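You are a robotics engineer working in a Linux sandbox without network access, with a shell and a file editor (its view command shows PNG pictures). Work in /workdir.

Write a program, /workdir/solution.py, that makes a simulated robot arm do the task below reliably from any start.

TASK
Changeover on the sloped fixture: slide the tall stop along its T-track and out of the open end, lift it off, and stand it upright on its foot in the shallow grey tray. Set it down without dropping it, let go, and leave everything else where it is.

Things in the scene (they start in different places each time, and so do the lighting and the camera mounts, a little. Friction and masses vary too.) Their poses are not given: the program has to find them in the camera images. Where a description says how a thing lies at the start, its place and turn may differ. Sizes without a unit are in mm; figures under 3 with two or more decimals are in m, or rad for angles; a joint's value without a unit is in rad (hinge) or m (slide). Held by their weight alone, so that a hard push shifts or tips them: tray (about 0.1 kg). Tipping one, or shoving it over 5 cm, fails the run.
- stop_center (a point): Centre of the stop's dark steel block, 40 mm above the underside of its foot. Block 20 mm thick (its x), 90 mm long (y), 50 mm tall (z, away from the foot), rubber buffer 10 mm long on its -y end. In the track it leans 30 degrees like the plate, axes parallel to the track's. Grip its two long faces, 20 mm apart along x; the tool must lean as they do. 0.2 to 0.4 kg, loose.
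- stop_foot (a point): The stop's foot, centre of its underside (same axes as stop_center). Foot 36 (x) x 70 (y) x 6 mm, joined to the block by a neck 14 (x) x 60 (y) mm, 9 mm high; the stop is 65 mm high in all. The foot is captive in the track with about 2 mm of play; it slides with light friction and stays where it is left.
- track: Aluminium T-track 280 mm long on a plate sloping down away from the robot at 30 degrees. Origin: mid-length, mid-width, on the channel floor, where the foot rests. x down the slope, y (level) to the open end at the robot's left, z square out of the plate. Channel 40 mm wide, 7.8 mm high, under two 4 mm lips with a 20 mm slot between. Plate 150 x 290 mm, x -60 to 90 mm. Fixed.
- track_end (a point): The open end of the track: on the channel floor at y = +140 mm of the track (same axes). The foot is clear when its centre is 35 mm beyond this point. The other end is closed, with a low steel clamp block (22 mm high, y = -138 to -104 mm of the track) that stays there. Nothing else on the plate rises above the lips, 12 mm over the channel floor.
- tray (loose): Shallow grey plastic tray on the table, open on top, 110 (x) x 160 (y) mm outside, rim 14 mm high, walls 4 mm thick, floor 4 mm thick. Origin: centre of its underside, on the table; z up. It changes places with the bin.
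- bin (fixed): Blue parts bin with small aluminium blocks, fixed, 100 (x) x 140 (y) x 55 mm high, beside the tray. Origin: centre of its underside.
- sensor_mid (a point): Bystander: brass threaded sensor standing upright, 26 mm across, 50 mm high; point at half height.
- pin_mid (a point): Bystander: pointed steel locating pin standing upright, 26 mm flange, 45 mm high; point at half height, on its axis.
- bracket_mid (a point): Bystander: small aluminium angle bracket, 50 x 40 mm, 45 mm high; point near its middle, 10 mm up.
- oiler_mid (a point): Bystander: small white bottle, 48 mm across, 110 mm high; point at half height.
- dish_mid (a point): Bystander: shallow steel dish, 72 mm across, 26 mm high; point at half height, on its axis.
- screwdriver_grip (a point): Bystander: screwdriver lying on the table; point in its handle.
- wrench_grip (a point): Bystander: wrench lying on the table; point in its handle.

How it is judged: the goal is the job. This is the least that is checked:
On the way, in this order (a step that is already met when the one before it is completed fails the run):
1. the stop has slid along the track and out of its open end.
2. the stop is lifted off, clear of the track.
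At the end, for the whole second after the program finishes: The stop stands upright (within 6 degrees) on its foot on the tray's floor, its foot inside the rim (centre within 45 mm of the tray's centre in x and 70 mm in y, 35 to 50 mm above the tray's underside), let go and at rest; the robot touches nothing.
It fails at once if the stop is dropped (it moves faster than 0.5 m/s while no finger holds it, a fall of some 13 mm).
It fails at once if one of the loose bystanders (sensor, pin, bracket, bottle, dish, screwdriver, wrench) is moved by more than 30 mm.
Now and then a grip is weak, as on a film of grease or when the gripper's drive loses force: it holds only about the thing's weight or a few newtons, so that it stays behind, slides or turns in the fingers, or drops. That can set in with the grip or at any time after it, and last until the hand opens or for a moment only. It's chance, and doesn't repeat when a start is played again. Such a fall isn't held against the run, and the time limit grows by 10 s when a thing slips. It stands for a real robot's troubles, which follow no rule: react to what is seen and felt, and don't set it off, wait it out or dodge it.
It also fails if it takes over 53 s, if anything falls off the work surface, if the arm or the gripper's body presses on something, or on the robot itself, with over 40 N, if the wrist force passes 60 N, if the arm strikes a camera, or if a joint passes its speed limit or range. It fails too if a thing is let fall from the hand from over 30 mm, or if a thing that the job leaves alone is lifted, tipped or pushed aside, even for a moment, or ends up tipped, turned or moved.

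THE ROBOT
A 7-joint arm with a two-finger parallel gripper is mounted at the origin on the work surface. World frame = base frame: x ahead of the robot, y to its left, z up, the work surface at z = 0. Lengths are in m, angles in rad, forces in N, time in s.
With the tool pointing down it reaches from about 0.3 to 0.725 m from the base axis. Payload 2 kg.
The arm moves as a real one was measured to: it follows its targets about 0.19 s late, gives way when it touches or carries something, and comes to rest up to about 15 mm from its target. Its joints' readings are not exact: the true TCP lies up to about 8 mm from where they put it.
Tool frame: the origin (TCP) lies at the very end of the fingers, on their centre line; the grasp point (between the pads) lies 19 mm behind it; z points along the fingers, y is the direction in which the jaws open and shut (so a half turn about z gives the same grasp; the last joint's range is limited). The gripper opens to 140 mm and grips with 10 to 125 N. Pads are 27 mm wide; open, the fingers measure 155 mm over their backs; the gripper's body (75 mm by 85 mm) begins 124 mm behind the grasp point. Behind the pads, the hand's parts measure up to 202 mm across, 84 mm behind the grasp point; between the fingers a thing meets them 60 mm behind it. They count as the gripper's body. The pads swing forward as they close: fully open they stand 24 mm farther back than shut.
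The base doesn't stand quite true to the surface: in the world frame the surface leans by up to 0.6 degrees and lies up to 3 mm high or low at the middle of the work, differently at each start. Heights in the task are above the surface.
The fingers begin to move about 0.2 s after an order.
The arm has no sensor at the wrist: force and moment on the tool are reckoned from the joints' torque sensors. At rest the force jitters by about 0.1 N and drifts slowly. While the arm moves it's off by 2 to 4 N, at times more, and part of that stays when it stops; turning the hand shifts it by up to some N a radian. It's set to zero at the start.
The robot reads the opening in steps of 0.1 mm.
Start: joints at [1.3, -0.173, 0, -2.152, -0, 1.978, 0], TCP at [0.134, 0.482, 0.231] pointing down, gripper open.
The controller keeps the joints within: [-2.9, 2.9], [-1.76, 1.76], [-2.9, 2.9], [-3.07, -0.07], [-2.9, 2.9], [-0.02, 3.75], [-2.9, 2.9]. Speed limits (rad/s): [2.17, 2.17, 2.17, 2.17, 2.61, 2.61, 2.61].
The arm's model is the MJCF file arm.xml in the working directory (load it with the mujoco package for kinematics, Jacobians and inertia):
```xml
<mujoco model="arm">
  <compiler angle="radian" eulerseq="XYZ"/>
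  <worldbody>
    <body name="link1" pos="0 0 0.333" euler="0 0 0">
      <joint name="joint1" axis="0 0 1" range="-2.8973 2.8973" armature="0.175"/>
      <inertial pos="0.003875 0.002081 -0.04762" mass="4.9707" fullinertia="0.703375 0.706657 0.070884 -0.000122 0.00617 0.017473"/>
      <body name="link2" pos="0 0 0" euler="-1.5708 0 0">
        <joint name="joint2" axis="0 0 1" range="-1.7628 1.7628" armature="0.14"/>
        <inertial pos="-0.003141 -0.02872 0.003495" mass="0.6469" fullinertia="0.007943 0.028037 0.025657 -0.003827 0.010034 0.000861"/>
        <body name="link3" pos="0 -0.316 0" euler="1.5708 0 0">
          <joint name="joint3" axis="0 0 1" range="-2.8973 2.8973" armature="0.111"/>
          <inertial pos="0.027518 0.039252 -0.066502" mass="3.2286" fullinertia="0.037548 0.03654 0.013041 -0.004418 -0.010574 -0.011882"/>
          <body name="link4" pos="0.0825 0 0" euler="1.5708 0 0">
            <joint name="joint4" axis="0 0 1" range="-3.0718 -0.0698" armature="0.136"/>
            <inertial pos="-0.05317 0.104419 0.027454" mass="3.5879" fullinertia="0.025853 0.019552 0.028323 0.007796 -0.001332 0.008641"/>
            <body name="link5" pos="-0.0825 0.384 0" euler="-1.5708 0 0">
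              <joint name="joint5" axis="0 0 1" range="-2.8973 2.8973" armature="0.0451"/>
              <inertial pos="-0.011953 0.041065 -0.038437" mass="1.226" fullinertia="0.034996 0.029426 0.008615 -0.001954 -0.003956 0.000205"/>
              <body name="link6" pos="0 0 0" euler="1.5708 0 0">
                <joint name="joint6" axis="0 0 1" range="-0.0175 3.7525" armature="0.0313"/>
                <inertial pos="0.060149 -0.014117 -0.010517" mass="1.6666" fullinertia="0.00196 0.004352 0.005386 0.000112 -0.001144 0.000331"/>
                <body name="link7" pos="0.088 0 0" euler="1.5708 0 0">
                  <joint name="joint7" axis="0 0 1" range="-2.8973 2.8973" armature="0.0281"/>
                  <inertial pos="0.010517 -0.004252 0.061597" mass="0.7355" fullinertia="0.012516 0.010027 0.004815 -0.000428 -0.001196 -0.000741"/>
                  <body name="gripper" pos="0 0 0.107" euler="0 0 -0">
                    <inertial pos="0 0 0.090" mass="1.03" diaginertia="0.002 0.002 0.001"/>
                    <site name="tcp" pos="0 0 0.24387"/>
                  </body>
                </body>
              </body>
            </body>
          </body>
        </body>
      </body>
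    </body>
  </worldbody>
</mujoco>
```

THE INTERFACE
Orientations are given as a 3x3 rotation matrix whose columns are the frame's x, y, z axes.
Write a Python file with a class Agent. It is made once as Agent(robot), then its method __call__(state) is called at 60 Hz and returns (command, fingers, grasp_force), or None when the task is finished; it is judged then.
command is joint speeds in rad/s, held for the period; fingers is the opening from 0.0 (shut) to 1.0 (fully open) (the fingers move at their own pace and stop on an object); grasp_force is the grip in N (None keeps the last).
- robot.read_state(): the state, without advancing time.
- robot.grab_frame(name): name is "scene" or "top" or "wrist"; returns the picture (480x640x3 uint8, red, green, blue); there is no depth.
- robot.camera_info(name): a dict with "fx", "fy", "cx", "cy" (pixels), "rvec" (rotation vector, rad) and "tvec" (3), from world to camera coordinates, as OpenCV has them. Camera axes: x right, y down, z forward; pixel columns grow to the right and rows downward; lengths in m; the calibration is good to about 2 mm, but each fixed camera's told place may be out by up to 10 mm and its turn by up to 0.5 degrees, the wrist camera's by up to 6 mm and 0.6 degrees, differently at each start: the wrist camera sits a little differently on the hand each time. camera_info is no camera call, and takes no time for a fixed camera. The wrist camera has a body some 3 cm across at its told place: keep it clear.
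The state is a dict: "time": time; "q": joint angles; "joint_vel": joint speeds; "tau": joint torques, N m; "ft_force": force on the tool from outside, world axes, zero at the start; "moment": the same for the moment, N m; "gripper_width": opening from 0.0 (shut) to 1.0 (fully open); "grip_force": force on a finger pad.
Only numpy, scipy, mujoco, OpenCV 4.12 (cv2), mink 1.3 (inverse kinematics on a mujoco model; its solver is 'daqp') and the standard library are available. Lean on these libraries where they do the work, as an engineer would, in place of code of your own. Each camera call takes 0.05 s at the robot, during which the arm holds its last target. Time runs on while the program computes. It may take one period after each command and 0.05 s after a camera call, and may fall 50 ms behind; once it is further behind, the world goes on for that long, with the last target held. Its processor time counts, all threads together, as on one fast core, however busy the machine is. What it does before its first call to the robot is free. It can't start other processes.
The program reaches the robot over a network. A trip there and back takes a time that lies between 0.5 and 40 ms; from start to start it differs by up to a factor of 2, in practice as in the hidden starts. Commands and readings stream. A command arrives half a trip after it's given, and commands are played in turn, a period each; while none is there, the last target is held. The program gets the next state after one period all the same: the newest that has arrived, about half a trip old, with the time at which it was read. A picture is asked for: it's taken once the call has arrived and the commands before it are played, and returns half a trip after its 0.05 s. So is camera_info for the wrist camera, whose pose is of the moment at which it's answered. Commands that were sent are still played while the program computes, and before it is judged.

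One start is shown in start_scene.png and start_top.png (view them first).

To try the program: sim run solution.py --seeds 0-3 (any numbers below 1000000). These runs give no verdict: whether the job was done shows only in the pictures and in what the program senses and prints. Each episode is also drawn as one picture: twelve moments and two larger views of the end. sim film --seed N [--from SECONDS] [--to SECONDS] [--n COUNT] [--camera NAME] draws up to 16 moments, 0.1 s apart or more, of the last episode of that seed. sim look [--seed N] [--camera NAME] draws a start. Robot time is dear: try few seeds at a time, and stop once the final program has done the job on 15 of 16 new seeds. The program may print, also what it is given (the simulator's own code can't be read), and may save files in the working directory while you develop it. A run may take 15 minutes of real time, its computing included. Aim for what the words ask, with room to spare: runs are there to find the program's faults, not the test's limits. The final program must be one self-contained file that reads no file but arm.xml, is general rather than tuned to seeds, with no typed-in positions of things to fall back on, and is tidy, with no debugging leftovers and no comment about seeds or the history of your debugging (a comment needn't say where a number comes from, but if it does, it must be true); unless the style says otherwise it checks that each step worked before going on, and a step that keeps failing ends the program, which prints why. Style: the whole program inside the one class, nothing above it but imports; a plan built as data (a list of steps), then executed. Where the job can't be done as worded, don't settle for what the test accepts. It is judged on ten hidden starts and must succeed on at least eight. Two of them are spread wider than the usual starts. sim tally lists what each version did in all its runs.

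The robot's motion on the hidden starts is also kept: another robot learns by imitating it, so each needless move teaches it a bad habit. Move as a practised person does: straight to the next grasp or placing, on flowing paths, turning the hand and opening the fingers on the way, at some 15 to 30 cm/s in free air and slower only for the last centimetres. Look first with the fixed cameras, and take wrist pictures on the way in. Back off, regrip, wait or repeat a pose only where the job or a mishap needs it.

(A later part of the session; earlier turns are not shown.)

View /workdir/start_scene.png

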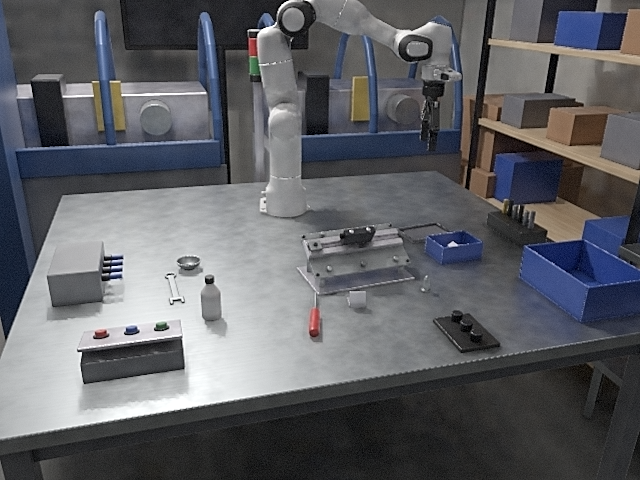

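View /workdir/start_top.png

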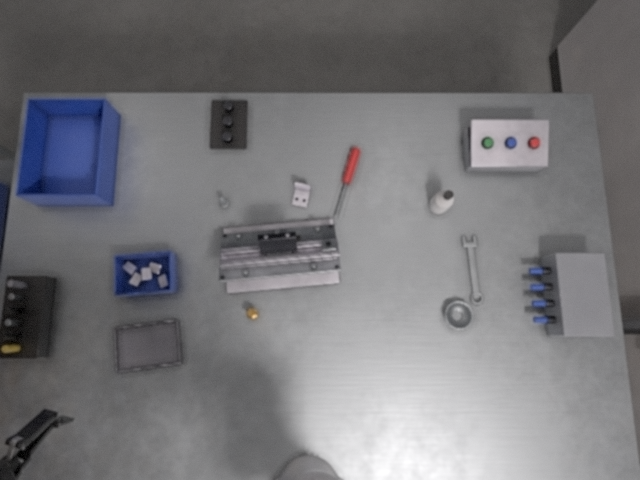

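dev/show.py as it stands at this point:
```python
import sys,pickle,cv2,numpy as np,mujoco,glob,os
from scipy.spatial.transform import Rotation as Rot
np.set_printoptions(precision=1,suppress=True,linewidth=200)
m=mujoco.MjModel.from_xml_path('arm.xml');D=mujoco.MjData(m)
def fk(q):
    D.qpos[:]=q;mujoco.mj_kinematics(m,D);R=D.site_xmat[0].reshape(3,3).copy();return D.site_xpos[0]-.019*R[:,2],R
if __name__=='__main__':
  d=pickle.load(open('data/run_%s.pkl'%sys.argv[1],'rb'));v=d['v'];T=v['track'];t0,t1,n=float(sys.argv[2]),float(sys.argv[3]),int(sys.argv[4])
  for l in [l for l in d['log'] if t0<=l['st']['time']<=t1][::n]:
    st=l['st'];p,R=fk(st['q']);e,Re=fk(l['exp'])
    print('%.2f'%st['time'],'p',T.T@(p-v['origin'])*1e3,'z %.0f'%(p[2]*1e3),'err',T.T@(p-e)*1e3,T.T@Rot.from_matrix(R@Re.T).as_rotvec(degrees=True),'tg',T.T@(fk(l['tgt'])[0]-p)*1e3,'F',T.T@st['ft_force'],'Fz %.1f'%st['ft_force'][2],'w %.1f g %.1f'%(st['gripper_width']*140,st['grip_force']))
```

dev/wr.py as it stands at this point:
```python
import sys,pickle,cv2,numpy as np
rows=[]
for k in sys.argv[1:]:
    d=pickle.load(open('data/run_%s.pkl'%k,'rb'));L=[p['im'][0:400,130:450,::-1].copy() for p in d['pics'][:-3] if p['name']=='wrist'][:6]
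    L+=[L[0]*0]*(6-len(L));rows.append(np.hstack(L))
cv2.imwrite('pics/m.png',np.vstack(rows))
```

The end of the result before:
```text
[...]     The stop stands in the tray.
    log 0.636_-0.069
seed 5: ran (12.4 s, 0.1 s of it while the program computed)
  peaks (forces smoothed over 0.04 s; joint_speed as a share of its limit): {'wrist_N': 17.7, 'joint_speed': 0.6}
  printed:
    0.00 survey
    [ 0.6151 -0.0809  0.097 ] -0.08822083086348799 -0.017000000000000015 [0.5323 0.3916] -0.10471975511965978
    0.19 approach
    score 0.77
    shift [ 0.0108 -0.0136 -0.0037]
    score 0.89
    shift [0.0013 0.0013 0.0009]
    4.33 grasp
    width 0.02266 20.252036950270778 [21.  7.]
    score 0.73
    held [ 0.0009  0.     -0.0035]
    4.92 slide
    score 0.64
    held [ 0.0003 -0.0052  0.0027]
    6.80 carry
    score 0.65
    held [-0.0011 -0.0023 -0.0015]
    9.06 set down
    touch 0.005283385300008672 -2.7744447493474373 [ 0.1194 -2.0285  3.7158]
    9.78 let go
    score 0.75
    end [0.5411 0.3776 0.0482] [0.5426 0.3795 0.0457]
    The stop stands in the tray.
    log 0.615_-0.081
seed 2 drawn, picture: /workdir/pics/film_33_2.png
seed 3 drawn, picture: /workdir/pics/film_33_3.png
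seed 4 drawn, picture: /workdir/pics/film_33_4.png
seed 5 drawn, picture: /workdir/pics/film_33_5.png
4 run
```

```bash
cd /workdir; python dev/show.py 0.636_-0.069 1.5 11.2 6; python dev/wr.py 0.608_-0.018 0.444_-0.024 0.636_-0.069 0.615_-0.081
```

View /workdir/pics/m.png

View /workdir/pics/film_33_4.png

```text
1.51 p [-421.9  314.5  -47.1] z 256 err [-2.1 -0.6  0.1] [ 0.6 -0.4  0.1] tg [ 42.7 -27.6  26.1] F [0.7 0.6 0.1] Fz -0.2 w 62.0 g 0.0
1.61 p [-402.   299.1  -35.2] z 257 err [-1.9 -0.3 -0.2] [ 0.4 -0.3  0.1] tg [ 44.2 -27.3  26.6] F [ 0.4 -0.1 -0.3] Fz -0.5 w 62.0 g 0.0
1.71 p [-381.8  283.9  -23. ] z 257 err [-1.4  0.1 -0. ] [ 0.3 -0.2  0.1] tg [ 45.3 -26.9  26.4] F [ 1.4  0.2 -0.6] Fz -1.2 w 62.0 g 0.0
1.81 p [-361.4  268.4  -10.9] z 258 err [-0.9  0.3  0.1] [ 0.2 -0.1  0.1] tg [ 46.2 -26.5  26.3] F [ 0.7  0.4 -0.1] Fz -0.5 w 62.0 g 0.0
1.91 p [-340.8  252.5    1. ] z 258 err [-0.3 -0.   0.2] [ 0.2 -0.   0.1] tg [ 46.7 -26.1  26.6] F [ 0.4  0.7 -0.3] Fz -0.4 w 62.0 g 0.0
2.01 p [-320.5  236.6   12.7] z 258 err [ 0.  -0.3  0.1] [0.2 0.1 0.2] tg [ 47.2 -25.9  27.1] F [1.7 0.3 0.1] Fz -0.8 w 62.0 g 0.0
2.11 p [-300.3  220.9   24.2] z 257 err [ 0.1 -0.3 -0.1] [0.2 0.1 0.2] tg [ 47.9 -26.2  27.9] F [ 0.8  0.3 -0.1] Fz -0.5 w 62.0 g 0.0
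2.21 p [-280.4  205.3   35.6] z 257 err [-0.1 -0.1 -0.4] [0.2 0.1 0.3] tg [ 48.6 -26.8  28.7] F [0.1 0.9 0.3] Fz 0.2 w 62.0 g 0.0
2.31 p [-260.6  189.7   46.9] z 257 err [-0.4  0.1 -0.5] [0.2 0.1 0.3] tg [ 49.4 -27.7  29.3] F [-0.6  1.2 -0.6] Fz -0.2 w 62.0 g 0.0
2.41 p [-240.8  174.    58.3] z 257 err [-0.7  0.2 -0.5] [0.3 0.1 0.4] tg [ 50.4 -28.9  29.8] F [0.3 0.6 0.3] Fz 0.1 w 62.0 g 0.0
2.51 p [-220.9  158.1   69.5] z 257 err [-1.   0.1 -0.3] [0.3 0.1 0.4] tg [ 51.6 -31.3  29.3] F [ 0.9  1.3 -0.6] Fz -0.9 w 62.0 g 0.0
2.61 p [-200.8  141.7   80.4] z 256 err [-1.2 -0.2 -0.2] [0.3 0.  0.4] tg [ 53.4 -36.8  26.9] F [0.5 1.2 0.4] Fz 0.1 w 62.0 g 0.0
2.71 p [-180.8  125.9   91.2] z 256 err [-1.6 -0.   0.2] [0.4 0.  0.3] tg [ 55.1 -41.   24.6] F [-0.1  1.1 -0.3] Fz -0.2 w 62.0 g 0.0
2.81 p [-160.7  110.   101.8] z 255 err [-2.   0.3  0.7] [ 0.5 -0.   0.2] tg [ 56.5 -43.6  21.9] F [1.2 1.5 1. ] Fz 0.3 w 62.0 g 0.0
2.91 p [-140.3   92.8  111. ] z 253 err [-2.3 -0.4  0.8] [ 0.4 -0.1  0.2] tg [ 53.4 -40.4  18.3] F [1.1 1.  0.9] Fz 0.2 w 62.0 g 0.0
3.01 p [-121.7   75.8  116.1] z 248 err [-3.1 -1.6 -1.9] [0.3 0.2 0.4] tg [ 48.9 -35.3  15.7] F [ 1.3 -0.8  1.1] Fz 0.3 w 62.0 g 0.0
3.17 p [-95.8  53.6 109.9] z 229 err [  1.6  -6.6 -15.4] [0.5 2.2 0.7] tg [ 35.4 -23.   25. ] F [ 0.9  0.2 -2.1] Fz -2.3 w 62.0 g 0.0
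3.27 p [-77.4  44.9 112.7] z 223 err [  9.5  -7.  -15.6] [0.9 1.6 0.6] tg [ 32.3 -32.   23.6] F [ 3.3  0.  -0.6] Fz -2.2 w 62.0 g 0.0
3.38 p [-65.8  36.5 120.7] z 224 err [  5.3  -2.1 -10. ] [0.5 1.  0.4] tg [ 34.6 -34.   18. ] F [1.7 1.9 0.2] Fz -0.6 w 62.0 g 0.0
3.48 p [-51.3  25.2 130.2] z 225 err [2.4 2.2 0.7] [ 0.1  0.3 -0. ] tg [ 37.1 -32.3   1.5] F [3.3 1.3 2.3] Fz 0.4 w 62.0 g 0.0
3.64 p [-26.3   1.4 134.7] z 216 err [ 3.5  0.4 13.6] [-0.1 -1.6 -0.4] tg [ 22.5 -16.  -20.5] F [2.6 1.5 1.7] Fz 0.2 w 62.0 g 0.0
3.74 p [-16.1 -10.1 128.7] z 206 err [ 8.1 -6.1 11.9] [ 0.  -2.4 -0.3] tg [ 16.   -6.6 -34.1] F [ 1.3 -0.2  0.5] Fz -0.2 w 62.0 g 0.0
3.84 p [-10.7 -15.4 117.2] z 193 err [ 4.  -4.6 12.6] [ 0.1 -2.  -0.2] tg [ 12.7  -3.3 -37.8] F [ 0.4 -0.   0.8] Fz 0.5 w 62.0 g 0.0
3.94 p [ -7.3 -16.2 101.4] z 178 err [ 0.8 -2.4  9.7] [-0.  -1.2 -0.1] tg [  7.9  -3.2 -34.1] F [1.4 0.4 0. ] Fz -0.7 w 62.0 g 0.0
4.04 p [ -4.9 -15.1  85.5] z 163 err [-0.9 -0.   5.1] [-0.4 -0.6  0.1] tg [  1.9  -4.1 -27.1] F [ 1.8  0.6 -0.4] Fz -1.3 w 62.0 g 0.0
4.14 p [ -3.5 -13.3  72.3] z 151 err [-1.7  2.5  1. ] [-0.6 -0.1  0.4] tg [ -1.3  -5.  -21.9] F [1.9 0.5 0.5] Fz -0.5 w 62.0 g 0.0
4.24 p [ -3.2 -12.2  62.5] z 142 err [-2.4  4.1 -1.1] [-0.5  0.1  0.6] tg [ -1.8  -6.1 -19.2] F [ 2.1 -0.3  0.6] Fz -0.5 w 62.0 g 0.0
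4.34 p [ -3.4 -12.4  54.5] z 135 err [-3.1  4.2 -1.9] [-0.5  0.3  0.6] tg [ -1.2  -6.4 -16.5] F [ 2.3 -0.7  0.6] Fz -0.6 w 62.0 g 0.0
4.44 p [ -4.  -13.1  47.5] z 129 err [-3.9  3.8 -2.1] [-0.4  0.3  0.6] tg [-0.1 -6.2 -6.8] F [2.  0.  0.4] Fz -0.7 w 62.0 g 0.0
4.54 p [ -4.7 -14.   42.6] z 126 err [-4.7  2.9 -3.2] [-0.3  0.5  0.6] tg [ 1.6 -5.7 -0.8] F [2.5 0.2 0.2] Fz -1.1 w 62.0 g 0.6
4.64 p [ -4.8 -14.5  42.4] z 125 err [-4.7  2.4 -2.1] [-0.2  0.4  0.6] tg [ 2.  -5.6 -0.3] F [1.8 0.9 1.7] Fz 0.5 w 62.0 g 0.6
4.74 p [ -5.1 -14.6  42.4] z 126 err [-5.1  2.4 -1.7] [-0.2  0.4  0.6] tg [ 2.4 -5.9 -0.2] F [-5.1 -2.2  8.5] Fz 9.9 w 56.1 g 4.9
4.84 p [ -8.7 -16.2  44.5] z 129 err [-8.6  0.7  0.5] [-0.3  0.6  0.6] tg [ 6.  -4.6 -2.2] F [2.7 0.4 2.5] Fz 0.8 w 31.3 g 0.8
4.94 p [ -7.5 -16.9  45.2] z 129 err [-7.4  0.1  1.2] [-0.2  0.5  0.3] tg [ 4.8 -4.  -2.9] F [3.5 1.2 4.5] Fz 2.2 w 23.9 g 20.8
5.11 p [ -7.5 -16.9  45.2] z 129 err [-7.4  0.1  1.2] [-0.2  0.6  0.2] tg [ 3.3  0.2 -3.7] F [3.6 1.6 4. ] Fz 1.7 w 23.9 g 20.2
5.21 p [ -7.4 -16.8  45.2] z 129 err [-7.3 -0.7  1.3] [-0.2  0.6  0.2] tg [ 0.9 11.4 -4.1] F [2.6 0.6 4.3] Fz 2.4 w 23.9 g 20.1
5.31 p [ -7.3 -16.2  45.4] z 129 err [-7.3 -4.9  1.4] [-0.2  0.6 -0. ] tg [-0.9 26.1 -5. ] F [ 1.1 -4.8  4.5] Fz 3.3 w 23.9 g 20.0
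5.41 p [ -7.1 -14.6  45.5] z 129 err [ -7.1 -13.1   1.4] [-0.3  0.5 -0.5] tg [-1.1 39.4 -5.5] F [ 0.6 -8.4  4.8] Fz 3.9 w 23.9 g 20.5
5.51 p [ -7.2 -10.1  45.4] z 129 err [ -7.3 -21.2   1.3] [-0.5  0.5 -1. ] tg [-0.7 51.6 -5.6] F [ 0.4 -9.9  5.8] Fz 4.8 w 23.9 g 21.7
5.61 p [-7.2 -0.5 45.4] z 129 err [ -7.4 -25.1   1.3] [-0.8  0.4 -1.4] tg [-0.4 60.  -5.7] F [  0.3 -10.    4.6] Fz 3.9 w 23.9 g 22.3
5.71 p [-7.2 14.4 45.4] z 129 err [ -7.3 -24.1   1.3] [-0.9  0.5 -1.6] tg [-0.2 63.2 -5. ] F [ 0.2 -9.5  5.4] Fz 4.6 w 23.9 g 22.0
5.81 p [-7.1 32.7 45.3] z 129 err [ -7.2 -19.7   1.2] [-0.9  0.5 -1.7] tg [ 0.4 62.1 -2.4] F [-0.  -8.9  4.7] Fz 4.1 w 23.9 g 21.8
5.91 p [-6.9 52.  45.3] z 129 err [ -7.  -14.4   1.3] [-1.1  0.5 -1.7] tg [ 0.8 59.3 -0.9] F [-0.8 -8.9  4.2] Fz 4.0 w 23.9 g 22.0
6.01 p [-6.8 69.9 45.3] z 129 err [ -6.9 -10.5   1.3] [-1.2  0.5 -1.7] tg [ 1.  57.4  0.1] F [ 0.4 -9.4  3. ] Fz 2.4 w 23.9 g 22.2
6.11 p [-6.8 85.9 45.3] z 129 err [-6.8 -8.5  1.3] [-1.4  0.4 -1.8] tg [ 1.4 57.   0.6] F [  0.8 -10.    2.8] Fz 2.0 w 23.9 g 22.5
6.21 p [ -6.8 100.6  45.3] z 129 err [-6.8 -7.8  1.3] [-1.4  0.4 -1.9] tg [ 2.  57.9  1. ] F [  1.  -10.4   3.3] Fz 2.3 w 23.9 g 22.7
6.38 p [ -6.3 123.7  45.2] z 129 err [-6.3  1.3  1.2] [-1.4  0.3 -1.9] tg [ 2.5 49.4  1.3] F [ -0.1 -10.8   4.4] Fz 3.9 w 23.9 g 22.6
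6.47 p [ -5.9 133.8  45.2] z 128 err [-5.9 -2.6  1.2] [-1.5  0.3 -2. ] tg [ 3.8 54.   1.8] F [  0.1 -11.2   3.2] Fz 2.7 w 23.9 g 22.8
6.58 p [ -5.5 143.5  45.1] z 128 err [-5.5 -6.8  1.1] [-1.6  0.2 -2. ] tg [ 5.4 59.9  2.9] F [  0.4 -10.8   2.7] Fz 2.1 w 23.9 g 22.6
6.67 p [ -4.9 155.2  44.7] z 127 err [-4.9 -9.2  0.7] [-1.8  0.1 -2.1] tg [ 6.2 59.7  4.3] F [  2.3 -10.8   1.4] Fz 0.0 w 23.9 g 21.6
6.78 p [ -3.8 170.3  43.6] z 126 err [-3.8 -7.  -0.3] [-2.  -0.1 -2. ] tg [ 4.4 48.1  5.4] F [ 3.  -7.5  1. ] Fz -0.6 w 23.7 g 19.0
6.88 p [ -4.8 190.4  42. ] z 125 err [-4.8  4.5 -1.9] [-1.7 -0.2 -1.4] tg [ 1.9 26.9  7.3] F [ 3.6 -0.4 -1.7] Fz -3.3 w 19.6 g 25.5
6.97 p [ -4.6 208.8  40.9] z 124 err [-4.5 19.4 -3.2] [-1.5 -0.5 -0.7] tg [-3.8  6.6 19.2] F [ 4.2  0.5 -1.9] Fz -3.8 w 18.8 g 65.5
7.08 p [ -6.3 216.3  40.3] z 124 err [-5.9 25.6 -6.3] [-1.5 -0.4 -0.3] tg [-5.6 -4.  35.6] F [ 2.5  0.8 -2.7] Fz -3.6 w 18.8 g 65.5
7.17 p [ -5.1 216.5  46.5] z 129 err [-3.6 24.8 -7.3] [-1.2 -0.3 -0.3] tg [-10.   -6.2  49.6] F [ 3.5  0.3 -3. ] Fz -4.4 w 18.8 g 65.5
7.28 p [ -2.7 213.4  60.5] z 140 err [ 0.6 20.2 -6. ] [-0.7 -0.4 -0.7] tg [-19.5  -1.1  59.7] F [ 4.1  0.1 -2.7] Fz -4.4 w 18.8 g 65.5
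7.38 p [ -3.9 210.3  80.8] z 158 err [ 2.9 13.7 -3.7] [-0.2 -0.3 -0.9] tg [-35.8   6.6  40.7] F [ 4.3  0.2 -2.7] Fz -4.5 w 18.8 g 65.5
7.47 p [ -9.4 211.7 104.5] z 182 err [6.1 7.5 3.1] [ 0.5 -0.4 -0.7] tg [-49.6   5.7   0.6] F [ 5.7 -1.2 -1.2] Fz -3.9 w 18.8 g 65.5
7.58 p [-23.3 217.7 119.2] z 201 err [ 5.   4.4 12.4] [ 1.  -0.6 -0.1] tg [-56.7   4.  -28.7] F [ 3.5 -0.3 -0.9] Fz -2.5 w 18.8 g 65.6
7.67 p [-36.1 225.6 126.9] z 214 err [ 6.5  4.3 23.4] [ 1.5 -1.8  0.5] tg [-62.8   0.4 -51.4] F [ 4.4 -0.4 -3.8] Fz -5.5 w 18.8 g 65.5
7.78 p [-50.9 233.  133.8] z 228 err [ 7.4  4.3 38.3] [ 1.8 -3.4  0.4] tg [-68.8  -2.7 -76.9] F [ 5.  -0.  -2.5] Fz -4.6 w 18.8 g 65.5
7.88 p [-69.4 240.  134.4] z 237 err [ 6.5  4.3 49.9] [ 1.8 -4.4  0.3] tg [-70.5  -5.1 -97.7] F [ 5.   0.7 -0.9] Fz -3.3 w 18.8 g 65.5
7.97 p [-89.5 247.1 125.9] z 240 err [ 5.2  4.7 54.4] [ 1.7 -4.7  0.2] tg [ -67.9   -6.2 -102.4] F [ 3.5  0.9 -0.2] Fz -2.0 w 18.8 g 65.4
8.07 p [-110.9  253.7  104.5] z 232 err [ 3.1  4.9 47.2] [ 1.3 -3.9  0.2] tg [-64.2  -6.6 -95.7] F [3.4 0.9 0.3] Fz -1.4 w 18.8 g 65.4
8.18 p [-132.9  258.3   69.4] z 213 err [ 0.3  3.5 26.7] [ 0.8 -2.   0.1] tg [-59.8  -5.3 -76.1] F [3.8 1.1 0.1] Fz -1.8 w 18.8 g 65.4
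8.28 p [-154.7  260.4   27.1] z 187 err [-2.3 -0.2 -0.6] [ 0.2  0.2 -0.1] tg [-55.9  -1.6 -49.4] F [ 3.   1.  -3.3] Fz -4.4 w 18.8 g 65.4
8.38 p [-173.7  262.    -6.6] z 167 err [ -2.5  -4.2 -19. ] [-0.2  1.5 -0.2] tg [-54.3   3.2 -29. ] F [ 4.2  0.4 -4.1] Fz -5.6 w 18.8 g 65.3
8.47 p [-191.9  264.8  -28.4] z 158 err [ -2.1  -7.  -25.1] [-0.4  1.8 -0.4] tg [-53.3   7.5 -19.3] F [ 3.5 -0.1 -4. ] Fz -5.2 w 18.8 g 65.3
8.57 p [-210.1  269.3  -41.9] z 155 err [ -2.1  -7.8 -22.4] [-0.4  1.7 -0.4] tg [-51.5  10.2 -18.7] F [ 4.2 -0.6 -3.2] Fz -4.8 w 18.8 g 65.3
8.68 p [-228.3  275.5  -52. ] z 155 err [ -2.6  -6.9 -15.6] [-0.2  1.3 -0.4] tg [-48.1  10.9 -24. ] F [ 4.2 -1.  -1.8] Fz -3.7 w 18.8 g 65.3
8.78 p [-245.9  282.5  -62.7] z 155 err [-3.5 -5.2 -8.6] [ 0.   0.9 -0.3] tg [-41.1   9.9 -32.1] F [ 3.3 -0.9 -1.7] Fz -3.1 w 18.8 g 65.4
8.88 p [-262.1  289.4  -76.4] z 151 err [-4.7 -3.4 -3.2] [ 0.2  0.5 -0.2] tg [-26.3   7.3 -40.9] F [ 2.9 -1.  -0.9] Fz -2.2 w 18.8 g 65.4
9.04 p [-281.9  297.6 -107.3] z 134 err [-13.2   0.1 -12.6] [0. 0. 0.] tg [ 12.7   2.3 -34.9] F [ 1.8 -0.3 -3.2] Fz -3.7 w 18.8 g 65.4
9.14 p [-286.   299.3 -123.6] z 122 err [-13.   -1.9  -5.7] [-0.1  0.1 -0.1] tg [ 29.8   3.7 -31.8] F [ 1.4  0.1 -1.2] Fz -1.7 w 18.8 g 65.4
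9.24 p [-281.2  300.5 -137.8] z 108 err [-11.2  -2.2   1. ] [ 0.2 -0.  -0.1] tg [ 31.9   4.2 -25. ] F [ 1.7 -0.1 -1.2] Fz -1.9 w 18.8 g 65.4
9.34 p [-271.7  300.5 -152.5] z 90 err [-7.4 -2.4  2. ] [ 0.3 -0.1 -0.3] tg [ 25.5   7.3 -12.5] F [ 2.3 -0.7 -2.2] Fz -3.1 w 18.8 g 65.4
9.44 p [-263.1  299.8 -165.6] z 74 err [-3.4 -3.  -0.9] [ 0.2  0.2 -0.3] tg [19.5  8.9 -3.8] F [ 2.5 -0.5 -2.4] Fz -3.3 w 18.8 g 65.4
9.54 p [-256.6  300.3 -173.3] z 64 err [ 0.2 -2.4 -2.7] [ 0.1  0.4 -0.2] tg [15.2  8.8 -0. ] F [ 2.6 -0.6 -2.2] Fz -3.2 w 18.8 g 65.4
9.64 p [-251.9  301.8 -177.1] z 59 err [ 2.6 -0.9 -2.2] [ 0.2  0.5 -0.1] tg [12.2  7.7  0.4] F [ 3.6 -0.9 -1.1] Fz -2.8 w 18.8 g 65.4
9.74 p [-248.7  303.5 -179.5] z 55 err [ 3.7  0.8 -0.9] [0.3 0.5 0. ] tg [10.4  6.  -0.5] F [ 3.7 -1.1 -1.5] Fz -3.1 w 18.8 g 65.4
9.84 p [-246.6  304.8 -181.9] z 52 err [3.8 2.1 0.2] [0.3 0.5 0.1] tg [ 9.7  4.6 -1.6] F [ 3.9 -0.7 -1.1] Fz -2.9 w 18.8 g 65.4
9.94 p [-245.4  306.4 -182.8] z 51 err [3.  3.8 2.8] [0.5 0.3 0.2] tg [ 9.9  2.4 -4.5] F [ 3.1 -0.2 -0.4] Fz -1.9 w 18.8 g 65.6
10.04 p [-244.8  307.8 -182.8] z 50 err [1.6 5.1 6.3] [0.8 0.2 0.3] tg [10.9  0.2 -8.9] F [ 0.8 -1.6  2.3] Fz 1.6 w 18.8 g 65.9
10.14 p [-244.4  308.8 -182.8] z 50 err [-0.   6.1  9.7] [1.  0.  0.4] tg [7.4 1.8 0.2] F [-0.3 -1.8  4.1] Fz 3.7 w 18.8 g 66.1
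10.24 p [-243.9  309.8 -182.7] z 50 err [-0.9  5.9 10.2] [ 1.2 -0.1  0.4] tg [-5.4  1.3  5.2] F [-0.9 -1.8  4. ] Fz 3.9 w 18.8 g 66.3
10.34 p [-243.3  310.  -181. ] z 51 err [0.5 2.8 5.2] [ 0.7 -0.3  0.2] tg [-3.8 -0.2 -0.2] F [ 2.9 -0.5 -1.3] Fz -2.6 w 18.8 g 65.5
10.44 p [-243.2  309.7 -180.9] z 51 err [1.  1.4 3. ] [ 0.5 -0.3  0.1] tg [-2.1 -1.  -1.9] F [ 1.6 -1.1 -0.4] Fz -1.2 w 37.1 g 0.0
10.54 p [-243.2  309.7 -180.9] z 51 err [1.2 1.  2.2] [ 0.4 -0.3  0.1] tg [-11.3  -3.3   4.1] F [ 1.4 -0.6  0.3] Fz -0.5 w 60.7 g 0.0
10.64 p [-243.2  309.3 -181. ] z 51 err [2.2 0.6 0.2] [ 0.3 -0.3  0.1] tg [-21.8  -3.7  13.8] F [ 1.9 -0.6 -0.6] Fz -1.5 w 62.0 g 0.0
10.74 p [-244.1  308.1 -179. ] z 53 err [ 4.4 -0.8 -3.5] [-0.1 -0.3  0. ] tg [-32.8  -2.6  26.7] F [ 2.2 -0.4 -1.7] Fz -2.6 w 62.0 g 0.0
10.84 p [-248.7  307.6 -172. ] z 62 err [ 5.7 -1.2 -6.9] [-0.4 -0.1  0. ] tg [-39.8  -2.5  36.5] F [ 2.4 -0.8 -1.7] Fz -2.7 w 62.0 g 0.0
10.94 p [-256.7  307.9 -158.6] z 77 err [ 6.  -1.  -8.3] [-0.5  0.   0.1] tg [-40.   -3.   38.4] F [ 2.5  0.8 -1.8] Fz -2.9 w 62.0 g 0.0
11.04 p [-267.2  309.  -140.4] z 98 err [ 4.8 -0.  -6.2] [-0.4  0.   0.1] tg [-33.   -3.7  30.9] F [ 2.5  0.2 -0.4] Fz -1.6 w 62.0 g 0.0
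11.14 p [-277.9  310.3 -121.4] z 120 err [ 2.1  1.3 -1.1] [-0.2 -0.   0.2] tg [-23.2  -4.8  17. ] F [1.4 0.1 0.4] Fz -0.4 w 62.0 g 0.0
```

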